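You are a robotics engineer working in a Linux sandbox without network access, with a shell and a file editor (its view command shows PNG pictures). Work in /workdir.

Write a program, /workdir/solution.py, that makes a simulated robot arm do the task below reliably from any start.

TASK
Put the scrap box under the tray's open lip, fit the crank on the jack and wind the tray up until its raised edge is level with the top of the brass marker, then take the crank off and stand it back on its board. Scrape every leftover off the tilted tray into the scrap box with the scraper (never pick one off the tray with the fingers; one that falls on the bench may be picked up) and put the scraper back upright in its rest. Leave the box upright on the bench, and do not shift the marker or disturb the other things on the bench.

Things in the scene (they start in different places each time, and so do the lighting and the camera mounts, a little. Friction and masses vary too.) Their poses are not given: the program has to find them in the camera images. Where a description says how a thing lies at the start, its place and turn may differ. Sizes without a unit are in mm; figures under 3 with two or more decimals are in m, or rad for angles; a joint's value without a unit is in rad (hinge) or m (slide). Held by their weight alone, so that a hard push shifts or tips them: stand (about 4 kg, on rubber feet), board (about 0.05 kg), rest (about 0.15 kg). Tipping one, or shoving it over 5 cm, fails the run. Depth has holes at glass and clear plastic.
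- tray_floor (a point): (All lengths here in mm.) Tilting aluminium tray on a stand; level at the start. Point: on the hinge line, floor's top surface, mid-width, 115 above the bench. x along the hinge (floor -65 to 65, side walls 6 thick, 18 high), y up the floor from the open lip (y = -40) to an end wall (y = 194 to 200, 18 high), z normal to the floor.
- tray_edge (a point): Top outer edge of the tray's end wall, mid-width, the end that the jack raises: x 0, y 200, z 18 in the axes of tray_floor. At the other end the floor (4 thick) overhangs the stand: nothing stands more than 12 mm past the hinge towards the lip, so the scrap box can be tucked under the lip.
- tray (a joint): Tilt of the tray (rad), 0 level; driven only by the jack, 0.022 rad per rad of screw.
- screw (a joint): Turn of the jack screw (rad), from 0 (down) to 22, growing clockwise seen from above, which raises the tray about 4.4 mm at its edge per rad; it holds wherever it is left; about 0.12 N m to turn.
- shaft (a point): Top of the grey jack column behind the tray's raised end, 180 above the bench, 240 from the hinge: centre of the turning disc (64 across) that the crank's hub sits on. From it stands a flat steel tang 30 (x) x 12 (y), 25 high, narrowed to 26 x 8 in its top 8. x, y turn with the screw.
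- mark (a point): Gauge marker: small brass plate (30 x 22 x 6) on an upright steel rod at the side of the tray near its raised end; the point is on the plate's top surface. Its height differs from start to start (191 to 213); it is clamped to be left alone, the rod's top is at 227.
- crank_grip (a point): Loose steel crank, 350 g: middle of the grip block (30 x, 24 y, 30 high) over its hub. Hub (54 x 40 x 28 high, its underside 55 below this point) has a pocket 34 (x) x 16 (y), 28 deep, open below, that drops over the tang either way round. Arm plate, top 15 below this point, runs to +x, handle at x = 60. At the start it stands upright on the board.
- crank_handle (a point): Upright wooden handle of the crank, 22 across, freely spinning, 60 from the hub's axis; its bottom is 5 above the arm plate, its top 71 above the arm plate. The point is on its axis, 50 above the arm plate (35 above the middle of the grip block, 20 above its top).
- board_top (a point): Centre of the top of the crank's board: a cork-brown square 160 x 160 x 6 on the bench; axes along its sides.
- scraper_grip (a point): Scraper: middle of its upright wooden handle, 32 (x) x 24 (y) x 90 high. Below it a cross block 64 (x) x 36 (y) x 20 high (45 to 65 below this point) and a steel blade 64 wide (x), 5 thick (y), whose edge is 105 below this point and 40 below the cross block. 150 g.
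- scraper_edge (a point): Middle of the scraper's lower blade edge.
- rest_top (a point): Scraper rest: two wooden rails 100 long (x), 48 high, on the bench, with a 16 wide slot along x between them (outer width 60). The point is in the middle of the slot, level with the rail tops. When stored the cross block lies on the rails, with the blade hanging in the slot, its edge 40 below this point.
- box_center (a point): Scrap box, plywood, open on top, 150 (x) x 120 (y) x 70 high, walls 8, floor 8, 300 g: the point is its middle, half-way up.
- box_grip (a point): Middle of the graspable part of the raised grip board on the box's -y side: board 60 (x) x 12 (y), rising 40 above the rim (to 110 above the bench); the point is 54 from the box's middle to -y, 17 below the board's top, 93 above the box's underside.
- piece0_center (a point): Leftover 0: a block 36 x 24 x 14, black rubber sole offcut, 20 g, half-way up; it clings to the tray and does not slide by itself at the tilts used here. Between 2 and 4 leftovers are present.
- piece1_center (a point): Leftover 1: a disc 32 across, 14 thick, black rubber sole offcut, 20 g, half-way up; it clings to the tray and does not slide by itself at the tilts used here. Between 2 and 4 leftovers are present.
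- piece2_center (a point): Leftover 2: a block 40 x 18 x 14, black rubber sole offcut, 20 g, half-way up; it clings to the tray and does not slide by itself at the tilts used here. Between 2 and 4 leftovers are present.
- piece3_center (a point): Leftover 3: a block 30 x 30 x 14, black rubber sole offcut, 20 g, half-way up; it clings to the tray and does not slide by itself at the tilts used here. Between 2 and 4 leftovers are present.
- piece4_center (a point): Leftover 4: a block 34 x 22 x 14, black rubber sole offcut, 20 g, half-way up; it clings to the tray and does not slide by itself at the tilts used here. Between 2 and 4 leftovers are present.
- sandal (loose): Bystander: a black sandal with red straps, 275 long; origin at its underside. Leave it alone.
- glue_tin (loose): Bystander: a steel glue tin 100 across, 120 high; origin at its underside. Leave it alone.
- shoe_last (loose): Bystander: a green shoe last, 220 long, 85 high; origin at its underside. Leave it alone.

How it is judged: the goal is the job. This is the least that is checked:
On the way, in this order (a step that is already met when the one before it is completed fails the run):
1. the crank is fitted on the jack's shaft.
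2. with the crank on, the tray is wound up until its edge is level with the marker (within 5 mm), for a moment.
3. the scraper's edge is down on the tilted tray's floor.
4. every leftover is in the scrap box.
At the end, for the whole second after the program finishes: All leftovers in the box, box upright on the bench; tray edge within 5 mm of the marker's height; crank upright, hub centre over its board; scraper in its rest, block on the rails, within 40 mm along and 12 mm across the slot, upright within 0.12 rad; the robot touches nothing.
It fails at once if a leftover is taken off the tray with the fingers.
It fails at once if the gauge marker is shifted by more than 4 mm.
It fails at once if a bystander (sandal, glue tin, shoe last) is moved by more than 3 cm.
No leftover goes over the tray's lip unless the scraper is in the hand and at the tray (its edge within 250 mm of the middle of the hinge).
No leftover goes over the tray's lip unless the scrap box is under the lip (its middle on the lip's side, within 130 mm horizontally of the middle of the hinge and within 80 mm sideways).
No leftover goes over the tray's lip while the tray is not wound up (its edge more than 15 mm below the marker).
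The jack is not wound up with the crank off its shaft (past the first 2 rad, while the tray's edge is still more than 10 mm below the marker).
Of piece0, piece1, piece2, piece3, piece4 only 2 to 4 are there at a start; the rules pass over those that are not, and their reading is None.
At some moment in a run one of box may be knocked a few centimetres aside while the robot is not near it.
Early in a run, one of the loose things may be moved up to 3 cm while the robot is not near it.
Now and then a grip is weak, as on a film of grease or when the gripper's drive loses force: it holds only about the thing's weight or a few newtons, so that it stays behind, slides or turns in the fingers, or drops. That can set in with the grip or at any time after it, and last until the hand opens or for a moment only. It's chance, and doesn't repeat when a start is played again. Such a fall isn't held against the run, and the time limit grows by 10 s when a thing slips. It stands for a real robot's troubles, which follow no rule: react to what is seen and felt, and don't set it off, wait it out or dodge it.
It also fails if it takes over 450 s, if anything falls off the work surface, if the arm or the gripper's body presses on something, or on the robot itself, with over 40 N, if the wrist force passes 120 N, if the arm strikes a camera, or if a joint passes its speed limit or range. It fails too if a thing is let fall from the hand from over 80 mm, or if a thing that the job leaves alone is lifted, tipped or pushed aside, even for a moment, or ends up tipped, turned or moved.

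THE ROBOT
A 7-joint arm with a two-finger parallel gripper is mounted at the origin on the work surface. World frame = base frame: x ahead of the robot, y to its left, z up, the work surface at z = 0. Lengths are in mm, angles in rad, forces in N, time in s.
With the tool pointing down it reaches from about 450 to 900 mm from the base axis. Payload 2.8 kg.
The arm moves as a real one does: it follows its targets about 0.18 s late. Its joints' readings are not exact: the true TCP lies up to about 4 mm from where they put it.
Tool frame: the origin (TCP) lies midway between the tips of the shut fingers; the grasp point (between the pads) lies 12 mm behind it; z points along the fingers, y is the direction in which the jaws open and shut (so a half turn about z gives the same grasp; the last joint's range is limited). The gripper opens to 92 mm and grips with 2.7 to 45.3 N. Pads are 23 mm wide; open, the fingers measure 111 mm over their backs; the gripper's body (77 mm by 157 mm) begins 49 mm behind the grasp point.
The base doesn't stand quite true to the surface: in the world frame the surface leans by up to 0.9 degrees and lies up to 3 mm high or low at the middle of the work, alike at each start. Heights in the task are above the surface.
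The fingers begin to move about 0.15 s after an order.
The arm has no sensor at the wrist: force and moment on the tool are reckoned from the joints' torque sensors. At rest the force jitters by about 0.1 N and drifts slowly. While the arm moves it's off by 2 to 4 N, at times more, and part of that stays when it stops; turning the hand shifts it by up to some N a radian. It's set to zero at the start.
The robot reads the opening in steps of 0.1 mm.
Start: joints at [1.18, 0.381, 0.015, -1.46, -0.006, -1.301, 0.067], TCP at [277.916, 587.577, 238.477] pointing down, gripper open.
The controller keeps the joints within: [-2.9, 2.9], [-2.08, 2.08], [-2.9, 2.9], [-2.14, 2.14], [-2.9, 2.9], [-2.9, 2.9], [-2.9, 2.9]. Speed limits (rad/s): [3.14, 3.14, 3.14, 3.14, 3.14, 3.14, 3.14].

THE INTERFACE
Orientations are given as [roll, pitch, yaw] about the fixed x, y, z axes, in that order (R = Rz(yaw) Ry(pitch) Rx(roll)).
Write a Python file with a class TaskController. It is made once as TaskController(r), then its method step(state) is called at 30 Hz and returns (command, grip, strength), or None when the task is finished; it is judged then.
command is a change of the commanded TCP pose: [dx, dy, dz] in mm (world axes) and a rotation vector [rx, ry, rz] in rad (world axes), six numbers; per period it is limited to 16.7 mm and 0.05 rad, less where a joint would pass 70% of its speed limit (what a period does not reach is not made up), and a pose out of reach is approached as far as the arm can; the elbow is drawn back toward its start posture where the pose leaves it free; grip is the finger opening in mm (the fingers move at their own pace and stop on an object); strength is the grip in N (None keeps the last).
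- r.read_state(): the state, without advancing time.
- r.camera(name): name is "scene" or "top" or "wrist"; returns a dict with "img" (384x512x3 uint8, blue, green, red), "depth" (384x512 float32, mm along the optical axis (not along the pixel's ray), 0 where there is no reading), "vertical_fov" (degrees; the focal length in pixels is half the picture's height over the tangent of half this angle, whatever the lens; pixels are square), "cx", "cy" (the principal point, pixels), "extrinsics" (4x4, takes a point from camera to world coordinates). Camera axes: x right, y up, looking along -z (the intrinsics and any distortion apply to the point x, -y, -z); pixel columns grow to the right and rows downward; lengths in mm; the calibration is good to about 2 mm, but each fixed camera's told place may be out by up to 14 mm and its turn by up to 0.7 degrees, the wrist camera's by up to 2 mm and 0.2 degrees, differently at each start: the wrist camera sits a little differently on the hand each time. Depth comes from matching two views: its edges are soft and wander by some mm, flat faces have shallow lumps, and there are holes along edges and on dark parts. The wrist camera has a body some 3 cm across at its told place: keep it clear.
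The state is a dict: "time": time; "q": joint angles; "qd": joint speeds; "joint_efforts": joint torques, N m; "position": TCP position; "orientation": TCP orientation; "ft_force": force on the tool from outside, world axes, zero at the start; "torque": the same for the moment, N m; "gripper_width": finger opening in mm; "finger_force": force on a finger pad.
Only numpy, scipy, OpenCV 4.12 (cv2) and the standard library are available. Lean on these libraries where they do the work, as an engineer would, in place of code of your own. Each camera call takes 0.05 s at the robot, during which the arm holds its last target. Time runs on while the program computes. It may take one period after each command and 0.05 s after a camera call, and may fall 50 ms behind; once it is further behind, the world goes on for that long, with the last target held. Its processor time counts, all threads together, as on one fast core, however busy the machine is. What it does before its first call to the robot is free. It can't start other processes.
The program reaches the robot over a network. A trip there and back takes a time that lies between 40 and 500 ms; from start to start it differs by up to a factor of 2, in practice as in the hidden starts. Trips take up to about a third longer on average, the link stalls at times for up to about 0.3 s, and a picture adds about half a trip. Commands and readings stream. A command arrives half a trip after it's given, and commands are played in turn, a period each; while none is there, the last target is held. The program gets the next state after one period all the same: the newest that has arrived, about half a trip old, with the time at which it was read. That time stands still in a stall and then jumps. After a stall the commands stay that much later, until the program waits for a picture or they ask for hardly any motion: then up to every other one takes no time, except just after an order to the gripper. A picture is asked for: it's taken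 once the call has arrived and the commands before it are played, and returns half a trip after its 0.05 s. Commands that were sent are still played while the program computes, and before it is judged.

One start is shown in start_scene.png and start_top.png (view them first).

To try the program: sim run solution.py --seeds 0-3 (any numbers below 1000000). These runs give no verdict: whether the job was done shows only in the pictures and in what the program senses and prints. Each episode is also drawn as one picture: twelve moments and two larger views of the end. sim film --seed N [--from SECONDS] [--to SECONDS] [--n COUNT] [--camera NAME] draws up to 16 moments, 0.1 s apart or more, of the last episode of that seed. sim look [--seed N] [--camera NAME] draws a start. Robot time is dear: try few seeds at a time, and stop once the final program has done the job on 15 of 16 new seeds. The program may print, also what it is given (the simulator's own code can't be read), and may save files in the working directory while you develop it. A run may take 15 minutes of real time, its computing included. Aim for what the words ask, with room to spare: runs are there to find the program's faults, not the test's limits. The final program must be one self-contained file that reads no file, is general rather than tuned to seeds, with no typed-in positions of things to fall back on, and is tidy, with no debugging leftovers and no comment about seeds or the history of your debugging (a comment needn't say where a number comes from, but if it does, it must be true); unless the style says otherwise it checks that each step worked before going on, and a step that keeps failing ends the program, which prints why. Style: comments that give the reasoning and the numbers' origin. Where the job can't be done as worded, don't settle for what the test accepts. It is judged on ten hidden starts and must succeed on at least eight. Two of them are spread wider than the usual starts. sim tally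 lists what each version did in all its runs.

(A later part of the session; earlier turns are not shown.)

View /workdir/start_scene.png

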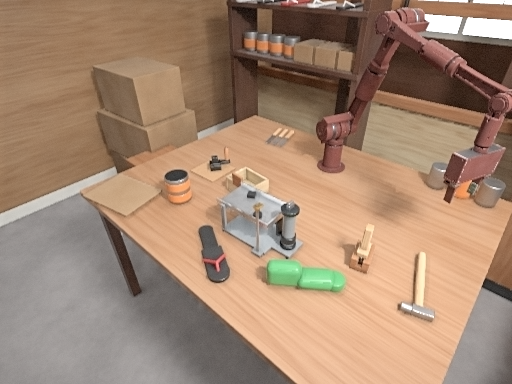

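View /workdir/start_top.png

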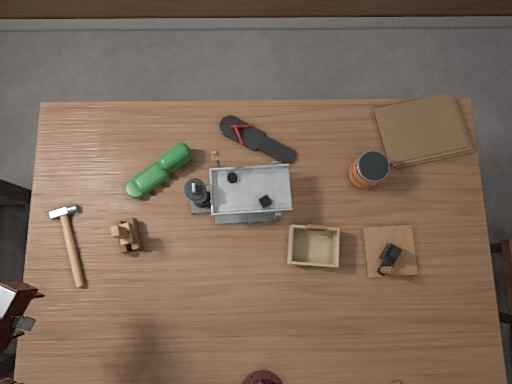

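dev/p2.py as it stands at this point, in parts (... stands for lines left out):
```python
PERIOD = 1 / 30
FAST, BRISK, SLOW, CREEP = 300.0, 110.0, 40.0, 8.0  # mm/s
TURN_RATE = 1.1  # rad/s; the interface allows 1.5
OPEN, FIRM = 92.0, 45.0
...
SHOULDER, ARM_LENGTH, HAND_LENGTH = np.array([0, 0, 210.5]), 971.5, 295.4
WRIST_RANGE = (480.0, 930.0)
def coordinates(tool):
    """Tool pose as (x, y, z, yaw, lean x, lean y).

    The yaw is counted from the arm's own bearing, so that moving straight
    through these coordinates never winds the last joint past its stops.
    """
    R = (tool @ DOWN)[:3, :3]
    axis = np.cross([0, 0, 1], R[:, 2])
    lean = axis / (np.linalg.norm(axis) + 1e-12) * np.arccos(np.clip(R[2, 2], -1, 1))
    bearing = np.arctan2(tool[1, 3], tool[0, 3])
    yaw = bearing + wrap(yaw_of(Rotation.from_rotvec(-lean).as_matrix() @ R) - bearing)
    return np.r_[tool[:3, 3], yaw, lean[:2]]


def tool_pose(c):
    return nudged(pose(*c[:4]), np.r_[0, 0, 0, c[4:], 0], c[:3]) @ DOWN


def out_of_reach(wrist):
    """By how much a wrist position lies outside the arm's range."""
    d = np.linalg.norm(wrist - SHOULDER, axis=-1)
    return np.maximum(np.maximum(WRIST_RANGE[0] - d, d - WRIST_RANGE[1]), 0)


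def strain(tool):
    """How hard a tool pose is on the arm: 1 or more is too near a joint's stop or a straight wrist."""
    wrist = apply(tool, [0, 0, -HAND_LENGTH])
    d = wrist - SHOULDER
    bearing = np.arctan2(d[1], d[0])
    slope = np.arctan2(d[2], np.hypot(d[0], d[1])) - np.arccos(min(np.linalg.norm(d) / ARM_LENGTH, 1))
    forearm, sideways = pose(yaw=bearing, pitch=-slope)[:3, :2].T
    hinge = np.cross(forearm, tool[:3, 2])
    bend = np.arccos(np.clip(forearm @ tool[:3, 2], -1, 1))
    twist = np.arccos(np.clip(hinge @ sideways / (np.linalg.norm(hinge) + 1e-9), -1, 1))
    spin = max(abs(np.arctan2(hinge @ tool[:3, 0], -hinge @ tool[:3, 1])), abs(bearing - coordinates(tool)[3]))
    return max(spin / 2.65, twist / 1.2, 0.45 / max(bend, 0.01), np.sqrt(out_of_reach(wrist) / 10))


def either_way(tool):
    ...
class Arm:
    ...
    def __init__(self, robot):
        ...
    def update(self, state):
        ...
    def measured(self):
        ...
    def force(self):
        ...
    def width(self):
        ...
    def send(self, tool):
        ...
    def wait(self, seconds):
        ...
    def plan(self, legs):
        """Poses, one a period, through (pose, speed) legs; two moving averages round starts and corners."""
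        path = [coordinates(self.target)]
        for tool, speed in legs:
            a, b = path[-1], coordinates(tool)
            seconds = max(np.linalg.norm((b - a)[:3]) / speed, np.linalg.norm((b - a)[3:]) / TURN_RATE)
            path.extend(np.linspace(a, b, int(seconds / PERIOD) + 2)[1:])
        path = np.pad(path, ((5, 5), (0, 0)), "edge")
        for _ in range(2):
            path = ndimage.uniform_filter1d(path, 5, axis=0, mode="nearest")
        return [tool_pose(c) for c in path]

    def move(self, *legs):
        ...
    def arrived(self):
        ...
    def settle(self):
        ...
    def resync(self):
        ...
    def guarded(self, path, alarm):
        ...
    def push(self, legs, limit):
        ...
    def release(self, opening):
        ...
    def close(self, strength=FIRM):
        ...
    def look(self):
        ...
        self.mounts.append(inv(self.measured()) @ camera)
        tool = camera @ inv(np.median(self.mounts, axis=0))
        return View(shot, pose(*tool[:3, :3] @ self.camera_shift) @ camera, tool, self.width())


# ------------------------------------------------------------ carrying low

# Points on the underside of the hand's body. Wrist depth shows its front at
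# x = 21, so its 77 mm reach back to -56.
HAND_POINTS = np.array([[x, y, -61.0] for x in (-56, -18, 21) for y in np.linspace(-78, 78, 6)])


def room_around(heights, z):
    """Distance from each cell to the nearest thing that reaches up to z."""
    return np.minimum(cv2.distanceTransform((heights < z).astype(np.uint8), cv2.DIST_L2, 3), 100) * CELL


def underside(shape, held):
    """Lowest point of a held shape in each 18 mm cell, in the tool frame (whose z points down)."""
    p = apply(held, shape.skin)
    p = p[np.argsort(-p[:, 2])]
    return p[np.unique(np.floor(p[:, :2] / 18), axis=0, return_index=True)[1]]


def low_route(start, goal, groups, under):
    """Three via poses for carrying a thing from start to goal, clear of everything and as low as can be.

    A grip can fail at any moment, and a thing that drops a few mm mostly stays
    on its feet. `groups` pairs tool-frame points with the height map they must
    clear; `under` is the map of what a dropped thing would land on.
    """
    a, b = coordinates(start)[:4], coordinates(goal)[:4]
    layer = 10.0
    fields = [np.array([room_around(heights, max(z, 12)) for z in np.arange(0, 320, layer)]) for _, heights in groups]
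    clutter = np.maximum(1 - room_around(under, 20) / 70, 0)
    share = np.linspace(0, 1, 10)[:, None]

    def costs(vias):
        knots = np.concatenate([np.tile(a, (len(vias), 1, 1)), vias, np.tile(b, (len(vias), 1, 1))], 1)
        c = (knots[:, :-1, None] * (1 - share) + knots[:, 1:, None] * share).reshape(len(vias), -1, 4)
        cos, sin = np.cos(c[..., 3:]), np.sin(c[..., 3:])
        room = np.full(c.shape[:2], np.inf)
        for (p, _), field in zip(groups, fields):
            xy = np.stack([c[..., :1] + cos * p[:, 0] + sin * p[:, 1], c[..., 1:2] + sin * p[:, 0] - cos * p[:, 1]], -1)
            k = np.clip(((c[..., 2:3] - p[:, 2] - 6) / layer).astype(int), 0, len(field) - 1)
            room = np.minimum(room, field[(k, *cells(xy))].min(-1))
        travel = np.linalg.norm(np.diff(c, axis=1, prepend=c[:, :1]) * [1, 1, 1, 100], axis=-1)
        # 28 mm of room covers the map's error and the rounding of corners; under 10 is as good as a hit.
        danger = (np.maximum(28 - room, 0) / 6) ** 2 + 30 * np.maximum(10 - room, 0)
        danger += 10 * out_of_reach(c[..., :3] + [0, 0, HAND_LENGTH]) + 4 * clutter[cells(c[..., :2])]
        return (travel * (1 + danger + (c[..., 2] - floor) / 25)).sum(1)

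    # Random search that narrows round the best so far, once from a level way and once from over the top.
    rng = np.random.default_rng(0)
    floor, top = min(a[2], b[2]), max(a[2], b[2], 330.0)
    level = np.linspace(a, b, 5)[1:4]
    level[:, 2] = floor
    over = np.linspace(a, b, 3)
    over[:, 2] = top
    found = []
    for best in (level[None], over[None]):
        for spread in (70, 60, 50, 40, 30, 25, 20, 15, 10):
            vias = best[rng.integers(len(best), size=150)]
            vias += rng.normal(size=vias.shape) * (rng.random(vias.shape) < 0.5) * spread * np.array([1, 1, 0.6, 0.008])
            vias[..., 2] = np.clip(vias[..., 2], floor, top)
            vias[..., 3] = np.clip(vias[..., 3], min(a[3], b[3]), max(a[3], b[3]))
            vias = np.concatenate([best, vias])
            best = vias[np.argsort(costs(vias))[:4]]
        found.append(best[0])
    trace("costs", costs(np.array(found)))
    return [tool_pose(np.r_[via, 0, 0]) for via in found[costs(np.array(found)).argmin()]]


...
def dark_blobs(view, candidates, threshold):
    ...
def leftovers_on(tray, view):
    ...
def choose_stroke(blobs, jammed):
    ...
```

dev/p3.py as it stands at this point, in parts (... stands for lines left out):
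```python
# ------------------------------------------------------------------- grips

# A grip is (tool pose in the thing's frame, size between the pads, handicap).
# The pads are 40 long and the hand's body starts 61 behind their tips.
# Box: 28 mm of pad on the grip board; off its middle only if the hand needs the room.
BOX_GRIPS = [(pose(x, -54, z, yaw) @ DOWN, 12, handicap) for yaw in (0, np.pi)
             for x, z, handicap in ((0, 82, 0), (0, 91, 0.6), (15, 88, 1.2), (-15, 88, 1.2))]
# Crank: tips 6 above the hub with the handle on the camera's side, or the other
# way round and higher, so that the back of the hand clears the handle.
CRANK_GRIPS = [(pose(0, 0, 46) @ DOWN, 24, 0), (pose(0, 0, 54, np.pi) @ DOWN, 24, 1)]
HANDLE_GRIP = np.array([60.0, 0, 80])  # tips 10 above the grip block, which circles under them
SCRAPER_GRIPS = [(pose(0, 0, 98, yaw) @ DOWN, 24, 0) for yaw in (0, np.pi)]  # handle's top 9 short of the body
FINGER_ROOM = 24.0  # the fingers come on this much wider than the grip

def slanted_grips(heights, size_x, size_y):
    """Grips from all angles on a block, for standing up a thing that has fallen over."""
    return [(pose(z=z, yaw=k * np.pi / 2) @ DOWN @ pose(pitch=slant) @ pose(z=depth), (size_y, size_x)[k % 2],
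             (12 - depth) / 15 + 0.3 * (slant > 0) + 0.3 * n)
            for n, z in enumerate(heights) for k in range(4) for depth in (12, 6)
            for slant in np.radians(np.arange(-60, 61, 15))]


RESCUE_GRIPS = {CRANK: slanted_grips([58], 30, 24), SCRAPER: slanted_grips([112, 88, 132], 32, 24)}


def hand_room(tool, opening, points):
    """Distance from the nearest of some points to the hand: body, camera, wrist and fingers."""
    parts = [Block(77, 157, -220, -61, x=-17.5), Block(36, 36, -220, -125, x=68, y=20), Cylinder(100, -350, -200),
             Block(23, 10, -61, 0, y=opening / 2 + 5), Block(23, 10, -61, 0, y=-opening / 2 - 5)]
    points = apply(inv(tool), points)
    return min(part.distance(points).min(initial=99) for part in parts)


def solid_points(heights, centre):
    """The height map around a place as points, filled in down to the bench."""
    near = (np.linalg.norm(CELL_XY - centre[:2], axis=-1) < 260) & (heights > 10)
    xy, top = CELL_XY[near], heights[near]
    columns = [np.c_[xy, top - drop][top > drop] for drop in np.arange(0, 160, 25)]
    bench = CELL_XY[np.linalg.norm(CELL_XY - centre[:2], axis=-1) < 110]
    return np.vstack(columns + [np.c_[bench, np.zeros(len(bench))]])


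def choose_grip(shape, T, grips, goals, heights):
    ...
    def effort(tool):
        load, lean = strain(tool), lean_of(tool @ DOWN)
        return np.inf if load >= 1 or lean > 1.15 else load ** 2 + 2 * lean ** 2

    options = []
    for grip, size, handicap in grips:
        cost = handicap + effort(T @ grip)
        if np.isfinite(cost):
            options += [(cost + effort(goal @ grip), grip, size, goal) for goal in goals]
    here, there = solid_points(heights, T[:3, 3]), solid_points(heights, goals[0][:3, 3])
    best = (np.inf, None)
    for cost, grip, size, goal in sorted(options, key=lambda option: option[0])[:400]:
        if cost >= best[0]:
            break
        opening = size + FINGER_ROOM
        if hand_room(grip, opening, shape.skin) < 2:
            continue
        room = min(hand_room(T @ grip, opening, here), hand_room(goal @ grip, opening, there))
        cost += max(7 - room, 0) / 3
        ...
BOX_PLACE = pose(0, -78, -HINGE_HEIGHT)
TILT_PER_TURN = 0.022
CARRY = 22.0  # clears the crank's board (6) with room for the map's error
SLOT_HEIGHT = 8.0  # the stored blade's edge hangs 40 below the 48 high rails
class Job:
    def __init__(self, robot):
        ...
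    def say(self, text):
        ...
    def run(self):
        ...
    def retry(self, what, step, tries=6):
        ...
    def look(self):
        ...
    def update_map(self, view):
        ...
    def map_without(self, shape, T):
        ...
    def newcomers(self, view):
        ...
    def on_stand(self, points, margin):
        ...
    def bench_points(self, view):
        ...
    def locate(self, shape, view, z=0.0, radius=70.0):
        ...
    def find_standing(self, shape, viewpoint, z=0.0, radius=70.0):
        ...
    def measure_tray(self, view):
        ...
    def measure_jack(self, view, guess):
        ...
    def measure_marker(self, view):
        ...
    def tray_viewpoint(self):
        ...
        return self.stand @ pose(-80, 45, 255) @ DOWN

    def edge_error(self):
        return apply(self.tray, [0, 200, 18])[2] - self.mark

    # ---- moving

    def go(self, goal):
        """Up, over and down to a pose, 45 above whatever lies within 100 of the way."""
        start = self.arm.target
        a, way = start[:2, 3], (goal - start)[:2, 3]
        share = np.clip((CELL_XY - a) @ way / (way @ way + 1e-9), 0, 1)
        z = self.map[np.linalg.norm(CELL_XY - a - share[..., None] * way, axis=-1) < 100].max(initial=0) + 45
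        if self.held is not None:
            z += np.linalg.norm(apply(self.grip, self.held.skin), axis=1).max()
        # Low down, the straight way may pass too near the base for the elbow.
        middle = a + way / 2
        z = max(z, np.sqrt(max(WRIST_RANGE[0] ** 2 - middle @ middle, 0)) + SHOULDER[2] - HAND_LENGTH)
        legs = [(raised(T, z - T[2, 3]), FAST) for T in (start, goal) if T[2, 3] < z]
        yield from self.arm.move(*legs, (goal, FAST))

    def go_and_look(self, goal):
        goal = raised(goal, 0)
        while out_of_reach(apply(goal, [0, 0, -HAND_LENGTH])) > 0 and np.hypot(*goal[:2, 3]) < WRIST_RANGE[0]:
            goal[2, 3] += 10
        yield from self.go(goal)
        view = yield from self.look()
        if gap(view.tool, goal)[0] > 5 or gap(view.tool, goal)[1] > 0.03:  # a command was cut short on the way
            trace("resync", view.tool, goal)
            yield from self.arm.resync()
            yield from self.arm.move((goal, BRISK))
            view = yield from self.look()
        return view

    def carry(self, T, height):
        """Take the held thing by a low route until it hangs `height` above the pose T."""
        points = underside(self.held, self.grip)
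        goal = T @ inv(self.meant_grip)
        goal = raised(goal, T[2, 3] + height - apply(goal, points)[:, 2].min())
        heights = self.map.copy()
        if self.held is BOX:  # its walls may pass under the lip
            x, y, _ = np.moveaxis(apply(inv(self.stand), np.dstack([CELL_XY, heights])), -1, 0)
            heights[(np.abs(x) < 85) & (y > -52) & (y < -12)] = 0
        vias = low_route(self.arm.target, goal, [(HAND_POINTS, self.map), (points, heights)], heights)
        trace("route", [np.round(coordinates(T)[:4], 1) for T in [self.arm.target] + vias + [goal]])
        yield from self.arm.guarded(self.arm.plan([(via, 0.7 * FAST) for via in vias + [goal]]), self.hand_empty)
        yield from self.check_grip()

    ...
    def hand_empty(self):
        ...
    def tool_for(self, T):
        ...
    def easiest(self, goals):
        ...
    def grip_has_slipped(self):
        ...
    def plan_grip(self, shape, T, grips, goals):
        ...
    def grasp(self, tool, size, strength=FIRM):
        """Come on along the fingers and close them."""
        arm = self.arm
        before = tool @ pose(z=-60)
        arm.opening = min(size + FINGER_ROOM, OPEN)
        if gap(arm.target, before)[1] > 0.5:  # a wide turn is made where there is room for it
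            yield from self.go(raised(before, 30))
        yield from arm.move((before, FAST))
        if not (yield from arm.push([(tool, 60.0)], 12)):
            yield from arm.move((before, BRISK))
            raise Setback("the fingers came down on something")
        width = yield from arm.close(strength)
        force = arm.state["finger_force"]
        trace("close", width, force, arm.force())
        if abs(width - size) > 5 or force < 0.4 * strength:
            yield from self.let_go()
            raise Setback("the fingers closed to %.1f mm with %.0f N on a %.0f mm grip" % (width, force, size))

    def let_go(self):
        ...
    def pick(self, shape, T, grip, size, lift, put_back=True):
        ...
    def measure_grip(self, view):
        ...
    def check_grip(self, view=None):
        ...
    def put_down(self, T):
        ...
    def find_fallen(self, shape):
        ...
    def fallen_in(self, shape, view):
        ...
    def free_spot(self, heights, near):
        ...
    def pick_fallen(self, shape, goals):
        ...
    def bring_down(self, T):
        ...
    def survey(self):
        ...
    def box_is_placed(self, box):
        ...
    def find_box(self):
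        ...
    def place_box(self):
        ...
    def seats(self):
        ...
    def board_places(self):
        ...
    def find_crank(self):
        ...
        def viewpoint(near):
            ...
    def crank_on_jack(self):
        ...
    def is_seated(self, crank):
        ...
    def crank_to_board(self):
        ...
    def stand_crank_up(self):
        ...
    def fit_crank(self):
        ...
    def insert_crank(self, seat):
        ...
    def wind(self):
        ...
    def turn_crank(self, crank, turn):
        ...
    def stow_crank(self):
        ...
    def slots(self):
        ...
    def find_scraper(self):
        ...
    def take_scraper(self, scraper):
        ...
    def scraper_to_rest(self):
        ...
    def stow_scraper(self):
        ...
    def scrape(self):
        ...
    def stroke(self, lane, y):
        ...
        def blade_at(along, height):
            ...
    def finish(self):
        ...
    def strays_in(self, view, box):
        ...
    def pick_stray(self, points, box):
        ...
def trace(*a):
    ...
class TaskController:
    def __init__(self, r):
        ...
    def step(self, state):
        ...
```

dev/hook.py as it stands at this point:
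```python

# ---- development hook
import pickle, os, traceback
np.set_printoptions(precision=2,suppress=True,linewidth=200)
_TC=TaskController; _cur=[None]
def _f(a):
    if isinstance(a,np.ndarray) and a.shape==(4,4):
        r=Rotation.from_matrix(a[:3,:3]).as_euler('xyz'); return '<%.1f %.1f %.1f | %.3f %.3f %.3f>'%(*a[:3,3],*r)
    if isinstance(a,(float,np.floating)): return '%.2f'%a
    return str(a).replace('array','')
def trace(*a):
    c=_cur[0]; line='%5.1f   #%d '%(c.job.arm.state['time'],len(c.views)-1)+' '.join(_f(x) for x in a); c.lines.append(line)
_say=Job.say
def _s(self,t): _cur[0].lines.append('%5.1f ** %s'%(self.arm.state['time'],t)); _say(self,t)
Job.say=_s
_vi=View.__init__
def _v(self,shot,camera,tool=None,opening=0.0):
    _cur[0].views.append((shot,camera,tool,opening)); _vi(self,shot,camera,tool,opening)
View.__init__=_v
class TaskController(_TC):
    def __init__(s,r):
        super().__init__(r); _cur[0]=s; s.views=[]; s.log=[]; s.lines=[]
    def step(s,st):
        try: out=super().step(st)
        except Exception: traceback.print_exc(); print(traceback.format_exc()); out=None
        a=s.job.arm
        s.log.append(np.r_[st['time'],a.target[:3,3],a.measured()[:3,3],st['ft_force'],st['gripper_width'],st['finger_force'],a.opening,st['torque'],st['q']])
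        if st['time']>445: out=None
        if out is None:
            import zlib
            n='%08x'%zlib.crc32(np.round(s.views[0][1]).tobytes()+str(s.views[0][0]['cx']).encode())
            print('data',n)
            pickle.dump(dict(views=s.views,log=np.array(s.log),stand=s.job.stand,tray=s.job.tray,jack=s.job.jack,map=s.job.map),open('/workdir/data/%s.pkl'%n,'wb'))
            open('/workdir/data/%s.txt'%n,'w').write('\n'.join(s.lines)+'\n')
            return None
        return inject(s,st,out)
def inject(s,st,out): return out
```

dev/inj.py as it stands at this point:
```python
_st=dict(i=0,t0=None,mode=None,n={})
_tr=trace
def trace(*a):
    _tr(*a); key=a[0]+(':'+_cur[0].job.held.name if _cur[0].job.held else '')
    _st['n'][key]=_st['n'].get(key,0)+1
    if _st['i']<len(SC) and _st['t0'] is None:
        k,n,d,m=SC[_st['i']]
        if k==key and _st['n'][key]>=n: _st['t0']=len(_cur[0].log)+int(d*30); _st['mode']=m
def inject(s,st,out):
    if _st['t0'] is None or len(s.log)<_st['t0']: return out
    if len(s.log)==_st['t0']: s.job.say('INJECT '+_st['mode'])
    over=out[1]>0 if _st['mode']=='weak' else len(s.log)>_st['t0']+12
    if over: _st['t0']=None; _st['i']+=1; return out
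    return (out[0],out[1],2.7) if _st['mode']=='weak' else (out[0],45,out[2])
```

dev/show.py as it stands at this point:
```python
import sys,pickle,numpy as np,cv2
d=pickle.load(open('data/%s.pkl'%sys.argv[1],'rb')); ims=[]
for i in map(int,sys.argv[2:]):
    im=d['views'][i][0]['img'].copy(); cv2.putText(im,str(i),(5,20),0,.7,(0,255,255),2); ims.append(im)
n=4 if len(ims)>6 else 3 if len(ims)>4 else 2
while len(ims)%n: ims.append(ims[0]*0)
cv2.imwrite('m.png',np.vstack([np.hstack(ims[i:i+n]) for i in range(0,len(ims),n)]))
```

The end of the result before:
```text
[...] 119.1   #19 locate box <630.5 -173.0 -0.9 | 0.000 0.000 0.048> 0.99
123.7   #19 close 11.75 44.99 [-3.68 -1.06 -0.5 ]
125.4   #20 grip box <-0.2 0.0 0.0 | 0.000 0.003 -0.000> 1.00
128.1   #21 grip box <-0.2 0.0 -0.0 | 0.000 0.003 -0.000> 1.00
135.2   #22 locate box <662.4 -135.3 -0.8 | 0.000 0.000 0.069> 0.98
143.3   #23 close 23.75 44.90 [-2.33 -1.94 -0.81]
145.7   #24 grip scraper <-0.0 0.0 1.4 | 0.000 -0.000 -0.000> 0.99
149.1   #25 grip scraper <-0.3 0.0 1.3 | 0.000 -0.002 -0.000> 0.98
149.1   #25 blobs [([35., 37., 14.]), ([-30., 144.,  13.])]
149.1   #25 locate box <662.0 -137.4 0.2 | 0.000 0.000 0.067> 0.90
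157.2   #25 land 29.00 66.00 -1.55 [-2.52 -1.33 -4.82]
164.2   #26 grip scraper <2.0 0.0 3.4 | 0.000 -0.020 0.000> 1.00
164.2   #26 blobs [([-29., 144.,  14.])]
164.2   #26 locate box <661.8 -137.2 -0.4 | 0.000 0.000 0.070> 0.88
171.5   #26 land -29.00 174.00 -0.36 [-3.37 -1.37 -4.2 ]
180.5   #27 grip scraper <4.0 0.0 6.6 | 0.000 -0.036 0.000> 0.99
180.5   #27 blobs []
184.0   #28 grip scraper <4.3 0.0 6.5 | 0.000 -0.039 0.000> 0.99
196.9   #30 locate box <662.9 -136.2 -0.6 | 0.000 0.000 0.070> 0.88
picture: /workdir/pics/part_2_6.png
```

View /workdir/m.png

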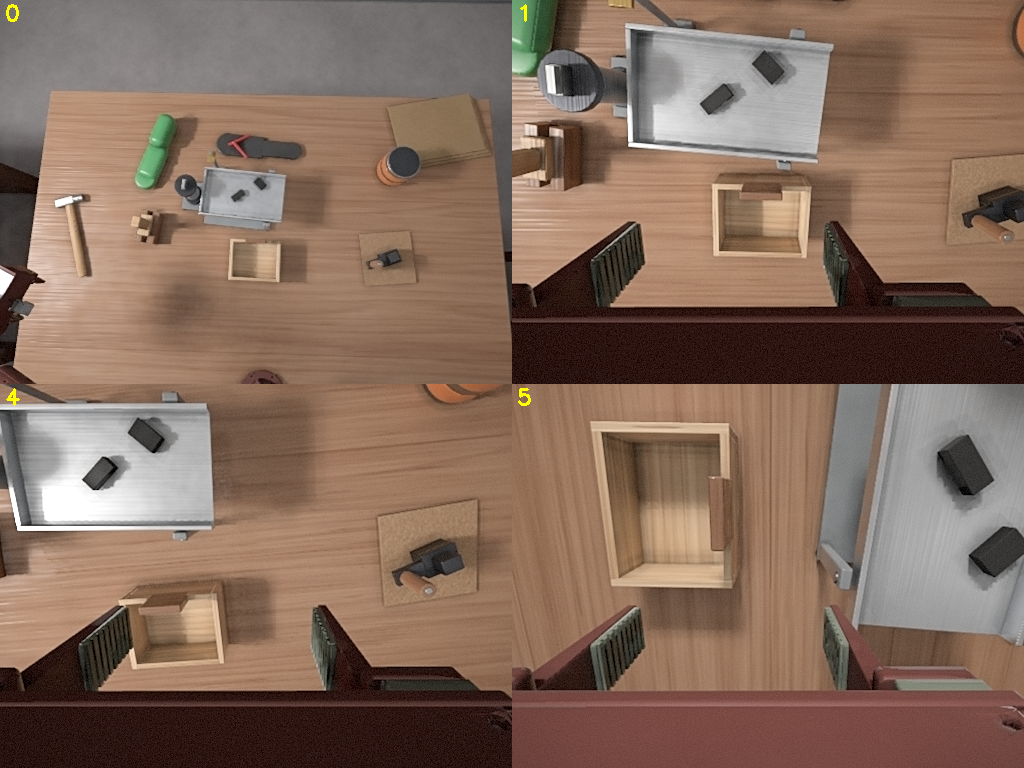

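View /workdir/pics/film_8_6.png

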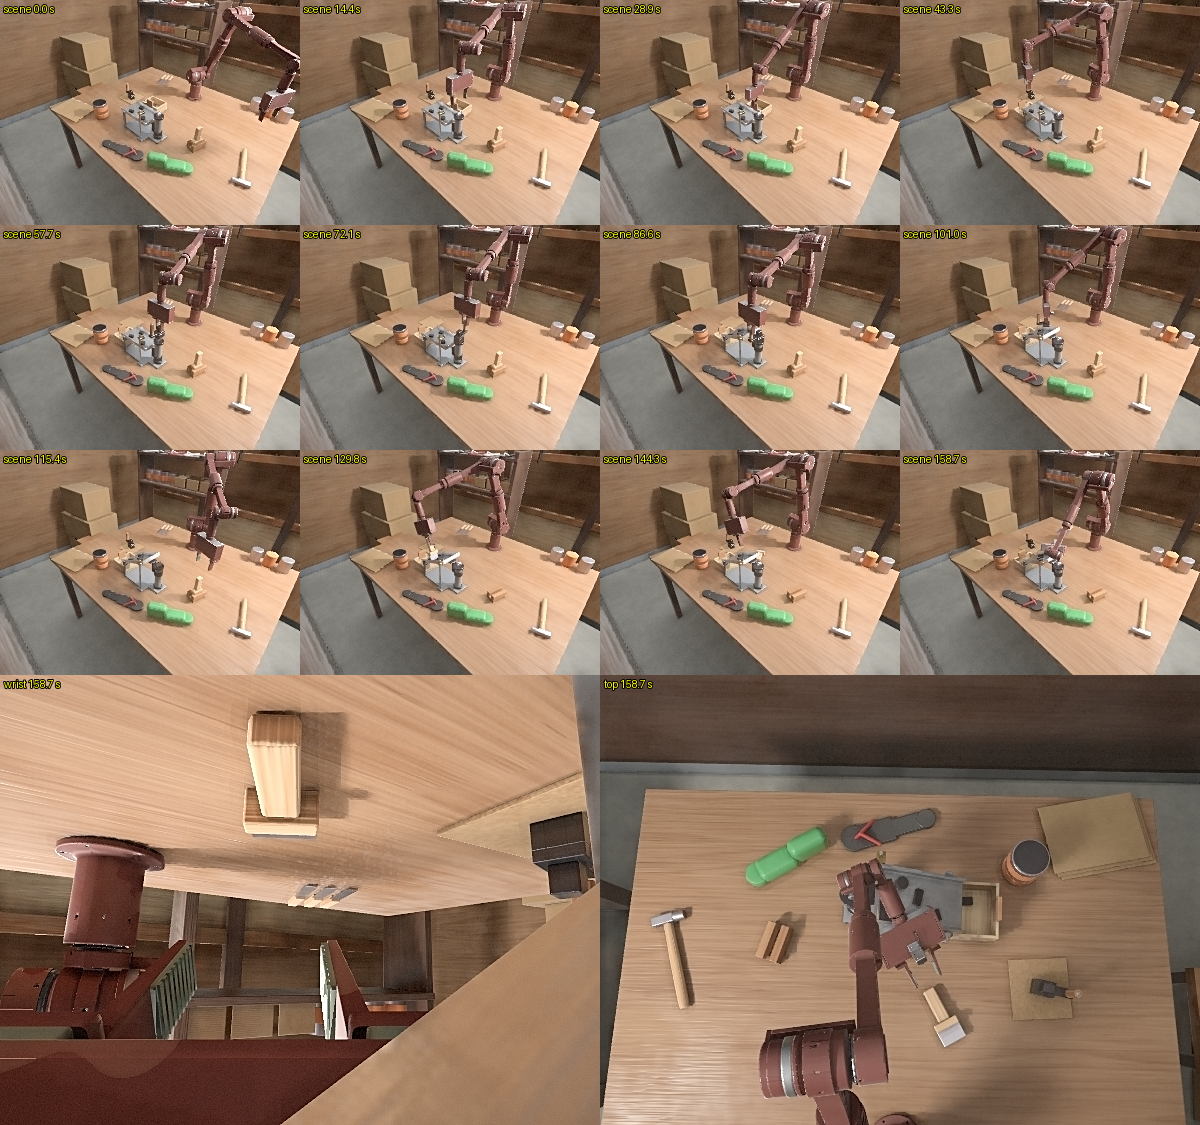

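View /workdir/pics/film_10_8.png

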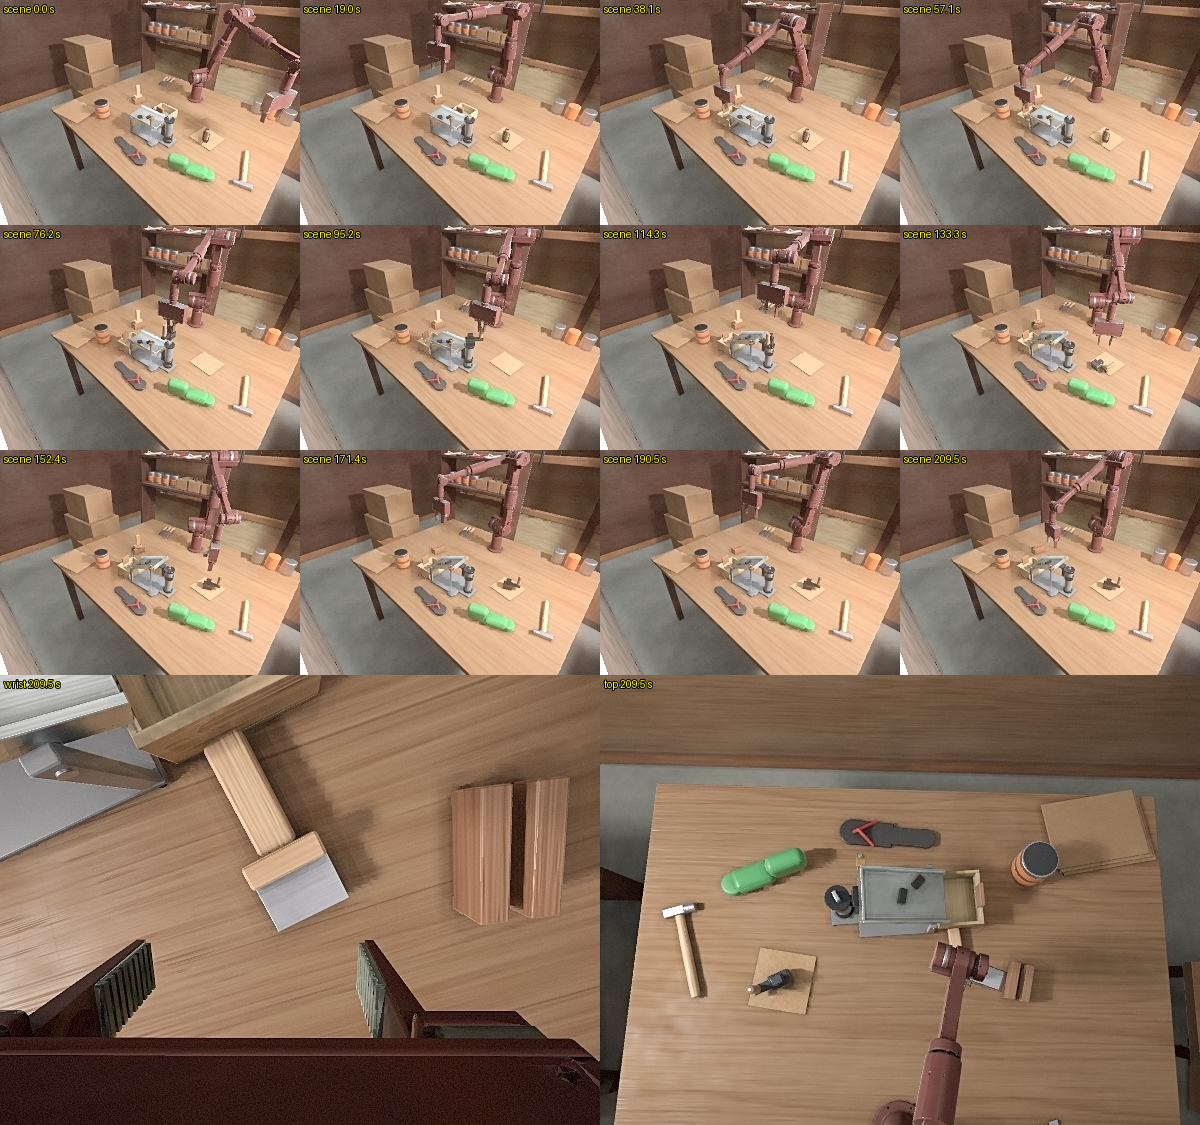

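```bash
cd /workdir; head -16 data/001f91c5.txt; for f in data/*.txt; do echo $f; grep -E "top " $f | cut -c10-70 | tr '\n' ' '; grep -m1 "locate box" $f;  done; sim film --seed 7 --from 0 --to 20 --n 8 --camera top
```

View /workdir/pics/part_2_6.png

```text
  0.0   #0 top box <390.0 30.0 0.0 | 0.000 0.000 1.571> 0.28
  0.0   #0 top crank <410.0 -386.0 6.0 | 0.000 0.000 1.963> 0.18
  0.0   #0 top scraper in its rest <482.0 362.0 0.0 | 0.000 0.000 3.011> 0.13
  7.0   #1 tray  <568.5 -14.5 115.7 | -0.000 -0.000 -0.091> 0.96
 10.4   #2 jack  <588.6 226.6 181.6 | 0.000 0.000 -0.103> 0.99
 10.4   #2 mark 441 [198.5  199.33 200.17]
 15.0   #3 jack  <589.7 226.5 181.3 | 0.000 0.000 3.050> 0.99
 15.0   #3 mark 0 None
 15.0   #3 tray  <568.5 -13.9 115.7 | -0.000 -0.001 -0.091> 0.96
 15.0   #3 cam [-0.   -0.58  0.  ] <0.0 0.0 3.3 | -0.005 0.001 -0.000> [-1.61 -0.89  0.  ]
 15.0 ** 2 leftovers on the tray
 15.0 ** done: survey the bench
 17.9   #4 tray  <569.2 -14.0 115.0 | 0.002 0.001 -0.090> 0.96
 20.8   #5 locate box <333.0 46.1 0.0 | 0.000 0.000 1.549> 0.99
 22.5   #6 locate box <333.1 45.7 0.3 | 0.000 0.000 1.549> 0.99
 22.5   #6 choose box inf
data/001f91c5.txt
0 top box <390.0 30.0 0.0 | 0.000 0.000 1.571> 0.28 0 top crank <410.0 -386.0 6.0 | 0.000 0.000 1.963> 0.18 0 top scraper in its rest <482.0 362.0 0.0 | 0.000 0.000 3.01  20.8   #5 locate box <333.0 46.1 0.0 | 0.000 0.000 1.549> 0.99
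data/2a180156.txt
0 top box <418.0 70.0 0.0 | 0.000 0.000 1.702> 0.28 0 top crank <382.0 -374.0 6.0 | 0.000 0.000 -0.654> 0.14 0 top scraper in its rest <422.0 434.0 0.0 | 0.000 0.000 0.00  19.2   #5 locate box <425.9 50.9 0.2 | 0.000 -0.000 1.735> 0.99
data/30b30af7.txt
0 top box <422.0 162.0 0.0 | 0.000 0.000 1.833> 0.29 0 top crank <494.0 -406.0 6.0 | 0.000 0.000 1.047> 0.17 0 top scraper in its rest <466.0 390.0 0.0 | 0.000 0.000 2.88  21.5   #5 locate box <409.8 151.2 1.5 | 0.000 0.000 1.823> 0.99
data/42b400fa.txt
0 top box <410.0 30.0 0.0 | 0.000 0.000 1.440> 0.28 0 top crank <406.0 362.0 6.0 | 0.000 0.000 2.880> 0.16 0 top scraper in its rest <430.0 -322.0 0.0 | 0.000 0.000 0.0  16.6   #4 locate box <434.3 14.2 0.8 | 0.000 0.000 1.515> 0.99
data/4e8b45d0.txt
0 top box <426.0 78.0 0.0 | 0.000 0.000 1.702> 0.29 0 top crank <478.0 394.0 6.0 | 0.000 0.000 -0.262> 0.16 0 top scraper in its rest <494.0 -398.0 0.0 | 0.000 0.000 0.0  16.4   #4 locate box <425.6 75.7 -0.1 | 0.000 0.000 1.662> 0.98
data/7a3f38ce.txt
0 top box <406.0 -30.0 0.0 | 0.000 0.000 1.571> 0.30 0 top crank <490.0 338.0 6.0 | 0.000 0.000 1.047> 0.13 0 top scraper in its rest <462.0 -342.0 0.0 | 0.000 0.000 0.0  19.0   #4 locate box <404.5 -24.8 0.8 | 0.000 0.000 1.598> 0.98
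data/b5d20c7a.txt
0 top box <398.0 114.0 0.0 | 0.000 0.000 1.571> 0.33 0 top crank <490.0 -402.0 6.0 | 0.000 0.000 1.047> 0.18 0 top scraper in its rest <506.0 390.0 0.0 | 0.000 0.000 0.00  15.9   #4 locate box <391.7 107.6 2.1 | 0.000 0.000 1.521> 0.99
picture: /workdir/pics/part_3_7.png
```

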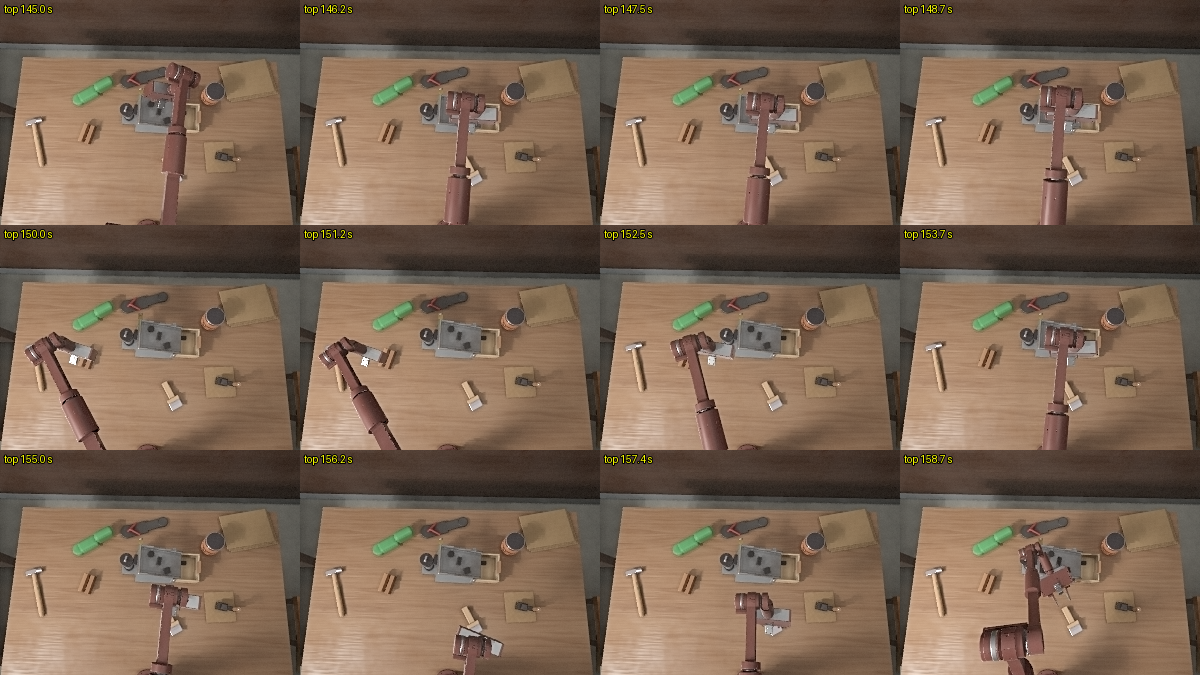

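```bash
cd /workdir; python3 - <<'E'
s=open('dev/p2.py').read()
s=s.replace('''    """Tool pose as (x, y, z, yaw, lean x, lean y).
''','''    """Tool pose as (x, y, z, yaw, lean x, lean y), the lean in axes that turn with the yaw.
''')
s=s.replace("return np.r_[tool[:3, 3], yaw, lean[:2]]","return np.r_[tool[:3, 3], yaw, (lean @ pose(yaw=yaw)[:3, :3])[:2]]")
s=s.replace("return nudged(pose(*c[:4]), np.r_[0, 0, 0, c[4:], 0], c[:3]) @ DOWN","return pose(*c[:4]) @ nudged(DOWN, np.r_[0, 0, 0, c[4:], 0], np.zeros(3))")
s=s.replace('''def strain(tool):''','''def within_reach(tool, least=WRIST_RANGE[0]):
    """The tool pose, raised if it is too near the base for the elbow."""
    x, y, z = apply(tool, [0, 0, -HAND_LENGTH]) - SHOULDER
    if np.linalg.norm([x, y, z]) >= least:
        return tool
    return raised(tool, np.sqrt(least ** 2 - x * x - y * y) - z)


def strain(tool):''')
s=s.replace('''        return [tool_pose(c) for c in path]''','''        return [within_reach(tool_pose(c), WRIST_RANGE[0] - 10) for c in path]''')
a=s.index("# Points on the underside of the hand"); b=s.index("def room_around")
s=s[:a]+'''# The hand without its fingers, in the tool frame: body (wrist depth shows its front
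# at x = 21, so its 77 mm reach back to -56), camera, and a generous wrist.
HAND = Shape("hand", [Block(77, 157, -220, -61, x=-17.5), Block(36, 36, -220, -125, x=68, y=20),
                      Cylinder(90, -230, -190), Cylinder(170, -400, -230)], step=18)


'''+s[b:]
a=s.index("def underside"); b=s.index("def low_route")
s=s[:a]+'''def underside(points, cell):
    """The lowest of the points in each cell of a grid."""
    points = points[np.argsort(points[:, 2])]
    return points[np.unique(np.floor(points[:, :2] / cell), axis=0, return_index=True)[1]]


'''+s[b:]
s=s.replace('''    a, b = coordinates(start)[:4], coordinates(goal)[:4]
''','''    a, b = coordinates(start)[:4], coordinates(goal)[:4]
    lean = inv(pose(*a)) @ start  # kept all the way
    bodies = [underside(apply(lean, points), 22) for points, _ in groups]
    wrist = apply(lean, [[0, 0, -HAND_LENGTH]])
''')
a=s.index("        cos, sin = np.cos(c"); b=s.index("        travel = np.linalg")
s=s[:a]+'''        cos, sin = np.cos(c[..., 3:]), np.sin(c[..., 3:])

        def placed(p):
            x, y, z = p.T
            return c[..., None, :3] + np.stack([cos * x - sin * y, sin * x + cos * y, z + 0 * cos], -1)

        room = np.full(c.shape[:2], np.inf)
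        for body, field in zip(bodies, fields):
            p = placed(body)
            k = np.clip(((p[..., 2] - 6) / layer).astype(int), 0, len(field) - 1)  # 6 to spare underneath
            room = np.minimum(room, field[(k, *cells(p[..., :2]))].min(-1))
'''+s[b:]
s=s.replace("out_of_reach(c[..., :3] + [0, 0, HAND_LENGTH])","out_of_reach(placed(wrist))[..., 0]")
s=s.replace("return [tool_pose(np.r_[via, 0, 0]) for via in","return [pose(*via) @ lean for via in")
open('dev/p2.py','w').write(s)

s=open('dev/p3.py').read()
s=s.replace('''# Crank: tips 6''','''# Knocked too near the base for an upright hand, it is taken by the board's ends, where the hand can lean.
BOX_GRIPS += [(pose(0, -54, 94, side * np.pi / 2) @ DOWN @ pose(pitch=side * slant) @ pose(z=12), 60, 2.5 - side / 2)
              for side in (1, -1) for slant in np.radians([15, 25, 35, 45])]
# Crank: tips 6''')
s=s.replace("np.arange(-60, 61, 15)","np.arange(-165, 181, 15)")
a=s.index("def hand_room"); b=s.index("def solid_points")
s=s[:a]+'''def fingers(opening):
    return [Block(23, 10, -61, 0, y=side * (opening / 2 + 5)) for side in (1, -1)]


def hand_room(tool, opening, points):
    """Distance from the hand, with its fingers this far open, to the nearest of some points."""
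    points = apply(inv(tool), points)
    return min(part.distance(points).min(initial=99) for part in HAND.parts + fingers(opening))


'''+s[b:]
s=s.replace("axis=-1) < 260) & (heights > 10)","axis=-1) < 450) & (heights > 10)")
s=s.replace("for drop in np.arange(0, 160, 25)]","for drop in np.arange(0, 200, 35)]")
s=s.replace('''        load, lean = strain(tool), lean_of(tool @ DOWN)
        return np.inf if load >= 1 or lean > 1.15 else load ** 2 + 2 * lean ** 2''','''        lean = lean_of(tool @ DOWN)
        load = strain(tool) if lean < 1.1 else 1
        return load ** 2 + 2 * lean ** 2 if load < 1 else np.inf''')
s=s.replace('''        room = min(hand_room(T @ grip, opening, here), hand_room(goal @ grip, opening, there))
''','''        room = hand_room(T @ grip, opening, here)
        if room > 1:
            room = min(room, hand_room(goal @ grip, opening, there))
''')
a=s.index("    def go(self"); b=s.index("        yield from self.go(goal)\n        view")
s=s[:a]+'''    def go(self, goal):
        """Up, over and down to a pose, with hand and load 40 above whatever lies within 30 of their way."""
        a, b = coordinates(self.arm.target), coordinates(goal)
        # A hand that leans far is held upright on the way, so that it does not sweep round as it turns.
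        level = np.array([1, 1, 1, 1, 0, 0])
        knots = [a] + [c * level for c in (a, b) if np.hypot(*c[4:]) > 0.45] + [b]
        points = [HAND.skin, [[x, y, 0] for x in (-12, 12) for y in (-56, 0, 56)]]
        if self.held is not None:
            points.append(apply(self.grip, self.held.skin[::5]))
        points, tops = np.vstack(points), ndimage.grey_dilation(self.map, 15)
        z = 0.0
        for c in np.vstack([np.linspace(p, q, 25) for p, q in zip(knots, knots[1:])]):
            p = apply(tool_pose(c), points)
            z = max(z, (tops[cells(p[:, :2])] - p[:, 2]).max() + c[2] + 40)
        over = [tool_pose(np.r_[c[:2], max(c[2], z), c[3:]]) for c in knots]
        yield from self.arm.move(*[(tool, FAST) for tool in over + [goal]])

    def go_and_look(self, goal):
        goal = within_reach(goal)
'''+s[b:]
s=s.replace('''        points = underside(self.held, self.grip)
''','''        points = apply(self.grip, self.held.skin)
''').replace("(HAND_POINTS, self.map)","(HAND.skin, self.map)")
s=s.replace('''        if gap(arm.target, before)[1] > 0.5:  # a wide turn is made where there is room for it
            yield from self.go(raised(before, 30))
        yield from arm.move((before, FAST))
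''','''        if gap(arm.target, before)[1] > 0.4:  # a wide turn is made where there is room for it
            yield from self.go(before)
        else:
            yield from arm.move((before, FAST))
        yield from arm.settle()
        if gap(arm.measured(), before)[0] > 3:  # a command was cut short on the way
            yield from arm.resync()
            yield from arm.move((before, BRISK))
''')
s=s.replace("before = tool @ pose(z=-60)","before = tool @ pose(z=-55)")
open('dev/p3.py','w').write(s)

s=open('dev/hook.py').read()
s=s.replace("c.lines.append(line)","_w(line)").replace("_cur[0].lines.append('%5.1f ** %s'%(self.arm.state['time'],t))","_w('%5.1f ** %s'%(self.arm.state['time'],t))")
s=s.replace("def trace(*a):","def _w(l): open('/workdir/data/%s.txt'%_cur[0].n,'a').write(l+'\\n')\ndef trace(*a):")
s=s.replace("    _cur[0].views.append((shot,camera,tool,opening));","""    c=_cur[0]
    if not c.views:
        import zlib; c.n='%08x'%zlib.crc32(np.round(camera).tobytes()+str(shot['cx']).encode()); print('data',c.n); open('/workdir/data/%s.txt'%c.n,'w')
    j=c.job; pickle.dump(dict(view=(shot,camera,tool,opening),stand=j.stand,tray=j.tray,jack=j.jack,map=j.map,bg=j.background,where={k.name:v for k,v in j.where.items()}),open('/workdir/data/%s_%d.pkl'%(c.n,len(c.views)),'wb'))
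    c.views.append(0);""")
a=s.index("            import zlib\n"); b=s.index("            return None")
s=s[:a]+"            pickle.dump(dict(log=np.array(s.log)),open('/workdir/data/%s.pkl'%s.n,'wb'))\n"+s[b:]
open('dev/hook.py','w').write(s)
s=open('dev/show.py').read()
s=s.replace("d=pickle.load(open('data/%s.pkl'%sys.argv[1],'rb')); ","").replace("d['views'][i][0]","pickle.load(open('data/%s_%d.pkl'%(sys.argv[1],i),'rb'))['view'][0]")
open('dev/show.py','w').write(s)
s=open('dev/inj.py').read()
s=s.replace("int(d*30)","int(d*30)+2")
open('dev/inj.py','w').write(s)
E
cat > dev/t5.py <<'E'
import sys,pickle,time,glob
exec(open('dev/p1.py').read()+open('dev/p2.py').read()+open('dev/p3.py').read())
np.set_printoptions(precision=2,suppress=True,linewidth=200)
def trace(*a): print(*[x if not(isinstance(x,np.ndarray) and x.shape==(4,4)) else np.r_[x[:3,3],Rotation.from_matrix(x[:3,:3]).as_euler('xyz')] for x in a])
for f in glob.glob('data/????????.pkl'):
    try: L=pickle.load(open(f,'rb'))['log']
    except: continue
    m=(L[:,12]==0)&(L[:,10]>6)&(L[:,10]<26)&(L[:,11]>0); w=m&(L[:,11]<20); print(f,m.sum(),np.round(L[w,0],1)[:20])
d=pickle.load(open('data/001f91c5.pkl','rb'))
j=Job(None); j.arm.state=dict(time=0,gripper_width=24); j.stand=j.tray=d['stand']; j.jack=d['jack']; j.map=d['map']; m0=j.map_without(BOX,pose(333,46,0,1.55))
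T=tool_pose(np.r_[500,100,100,1,.3,-.4]); print(coordinates(T))
for box in (pose(333,46,0,1.55),pose(290,0,0,1.8),pose(375,0,0,1.3)):
    j.map=m0.copy(); goal=j.stand@BOX_PLACE; j.held=None
    t=time.time(); g,sz,_=j.plan_grip(BOX,box,BOX_GRIPS,[goal]); print(time.time()-t,coordinates(box@g))
    j.held=BOX; j.grip=j.meant_grip=inv(g); j.arm.target=raised(box@g,CARRY)
    t=time.time(); next(j.carry(goal@pose(y=-30),CARRY)); print(time.time()-t)
    t=time.time(); next(j.go(j.tray_viewpoint())); print(time.time()-t)
j.where[REST]=pose(482,362,0,3.04); j.where[BOARD]=pose(410,-386,6); j.map=m0
for T in (pose(450,0,20,1,np.pi/2),pose(450,0,20,2.5,-np.pi/2),pose(450,100,20,-1,np.pi/2),pose(450,100,20,0,np.pi/2),pose(300,0,20,1.3,np.pi/2),pose(400,0,20,-1.57,np.pi/2)):
  for shape,goals in ((CRANK,j.board_places()),(SCRAPER,j.slots())):
    t=time.time(); grips=RESCUE_GRIPS[shape]; heights=j.map; tr=trace; trace=lambda *a:0
    c=choose_grip(shape,T,grips,goals,j.map)
    if c is None:
        lying = pose(*-apply(T, shape.middle)[:2], -apply(T, shape.skin)[:, 2].min()) @ T
        spot = j.free_spot(heights, T)
        places = [pose(*spot, 0, k * np.pi / 4) @ lying for k in range(8)]
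        good = [place for place in places if choose_grip(shape, place, grips, goals, heights) is not None]
        c=choose_grip(shape,T,grips,good or places,j.map); print('  two-step',spot,len(good),end=' ')
    print(shape.name,c is not None and coordinates(T@c[0]),time.time()-t); trace=tr
E
OMP_NUM_THREADS=1 OPENBLAS_NUM_THREADS=1 python3 dev/t5.py
```

```text
data/2a180156.pkl 3401 [25.5]
data/42b400fa.pkl 3292 [110.8]
data/b5d20c7a.pkl 3175 [ 41.4  88.2 126.8]
data/001f91c5.pkl 0 []
data/30b30af7.pkl 3033 [ 49.1 101.1 101.1 101.2 101.2 101.2 101.2 101.3 101.3 101.4 101.4 101.4 101.4 101.5 101.5 101.5 101.6 101.6 101.6 101.6]
data/4e8b45d0.pkl 2581 []
data/7a3f38ce.pkl 3069 [ 67.1 111.4]
[500.  100.  100.    1.    0.3  -0.4]
choose box 3.6721354150257044 [ -0.   -50.89  82.41   3.14   0.26  -1.57] 60 [561.92 -91.58  -0.1    0.     0.    -0.09]
0.03349709510803223 [383.88  44.94  82.41  -0.02  -0.     0.26]
costs [ 370.07 2005.81]
route [array([383.9,  44.9, 104.4,  -0. ]), array([396.1, -23.4, 104.3,  -0.3]), array([414.4, -99.3, 104.3,  -0.7]), array([ 477.1, -182.4,  104.3,   -1.1]), array([ 554.5, -172.1,  104.3,   -1.7])]
1.037898302078247
0.009123086929321289
choose box 4.100615483912012 [ -0.   -48.93  83.12   3.14   0.44  -1.57] 60 [561.92 -91.58  -0.1    0.     0.    -0.09]
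0.03380751609802246 [337.65  11.12  83.12   0.23  -0.     0.44]
costs [ 365.04 1743.1 ]
route [array([337.6,  11.1, 105.1,   0.2]), array([380.4, -54.4, 105. ,  -0.1]), array([ 446.2, -131.2,  105. ,   -0.6]), array([ 489.1, -173.9,  105. ,   -1. ]), array([ 554.7, -170.2,  105. ,   -1.7])]
1.0737717151641846
0.0096282958984375
choose box 3.667469803349629 [ -0.   -50.89  82.41   3.14   0.26  -1.57] 60 [561.92 -91.58  -0.1    0.     0.    -0.09]
0.037148237228393555 [424.04 -13.61  82.41  -0.27  -0.     0.26]
costs [ 315.56 1586.24]
route [array([424. , -13.6, 104.4,  -0.3]), array([423.2, -97.6, 104.3,  -0.3]), array([ 473.2, -171.2,  104.3,   -0.8]), array([ 515.8, -191.7,  104.3,   -1.2]), array([ 554.5, -172.1,  104.3,   -1.7])]
0.9945046901702881
0.009988784790039062
  two-step [ 426. -154.] 3 crank False 1.1051616668701172
  two-step [ 426. -154.] 3 scraper False 2.319596529006958
  two-step [ 426. -154.] 2 crank False 0.721707820892334
  two-step [ 426. -154.] 3 scraper False 1.324880599975586
  two-step [390. 226.] 1 crank False 0.8665738105773926
  two-step [390. 226.] 3 scraper False 1.5864646434783936
  two-step [390. 226.] 4 crank False 1.1029293537139893
scraper [450.   -27.76  15.76   1.57   0.    -0.79] 0.35979437828063965
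crank [353.   -14.71  14.8   -0.27  -0.     0.52] 0.12389302253723145
scraper [379.01 -21.93   9.61  -0.27  -0.     0.52] 0.2364490032196045
  two-step [ 426. -154.] 3 crank False 0.7447869777679443
  two-step [ 426. -154.] 3 scraper False 1.4078941345214844
```

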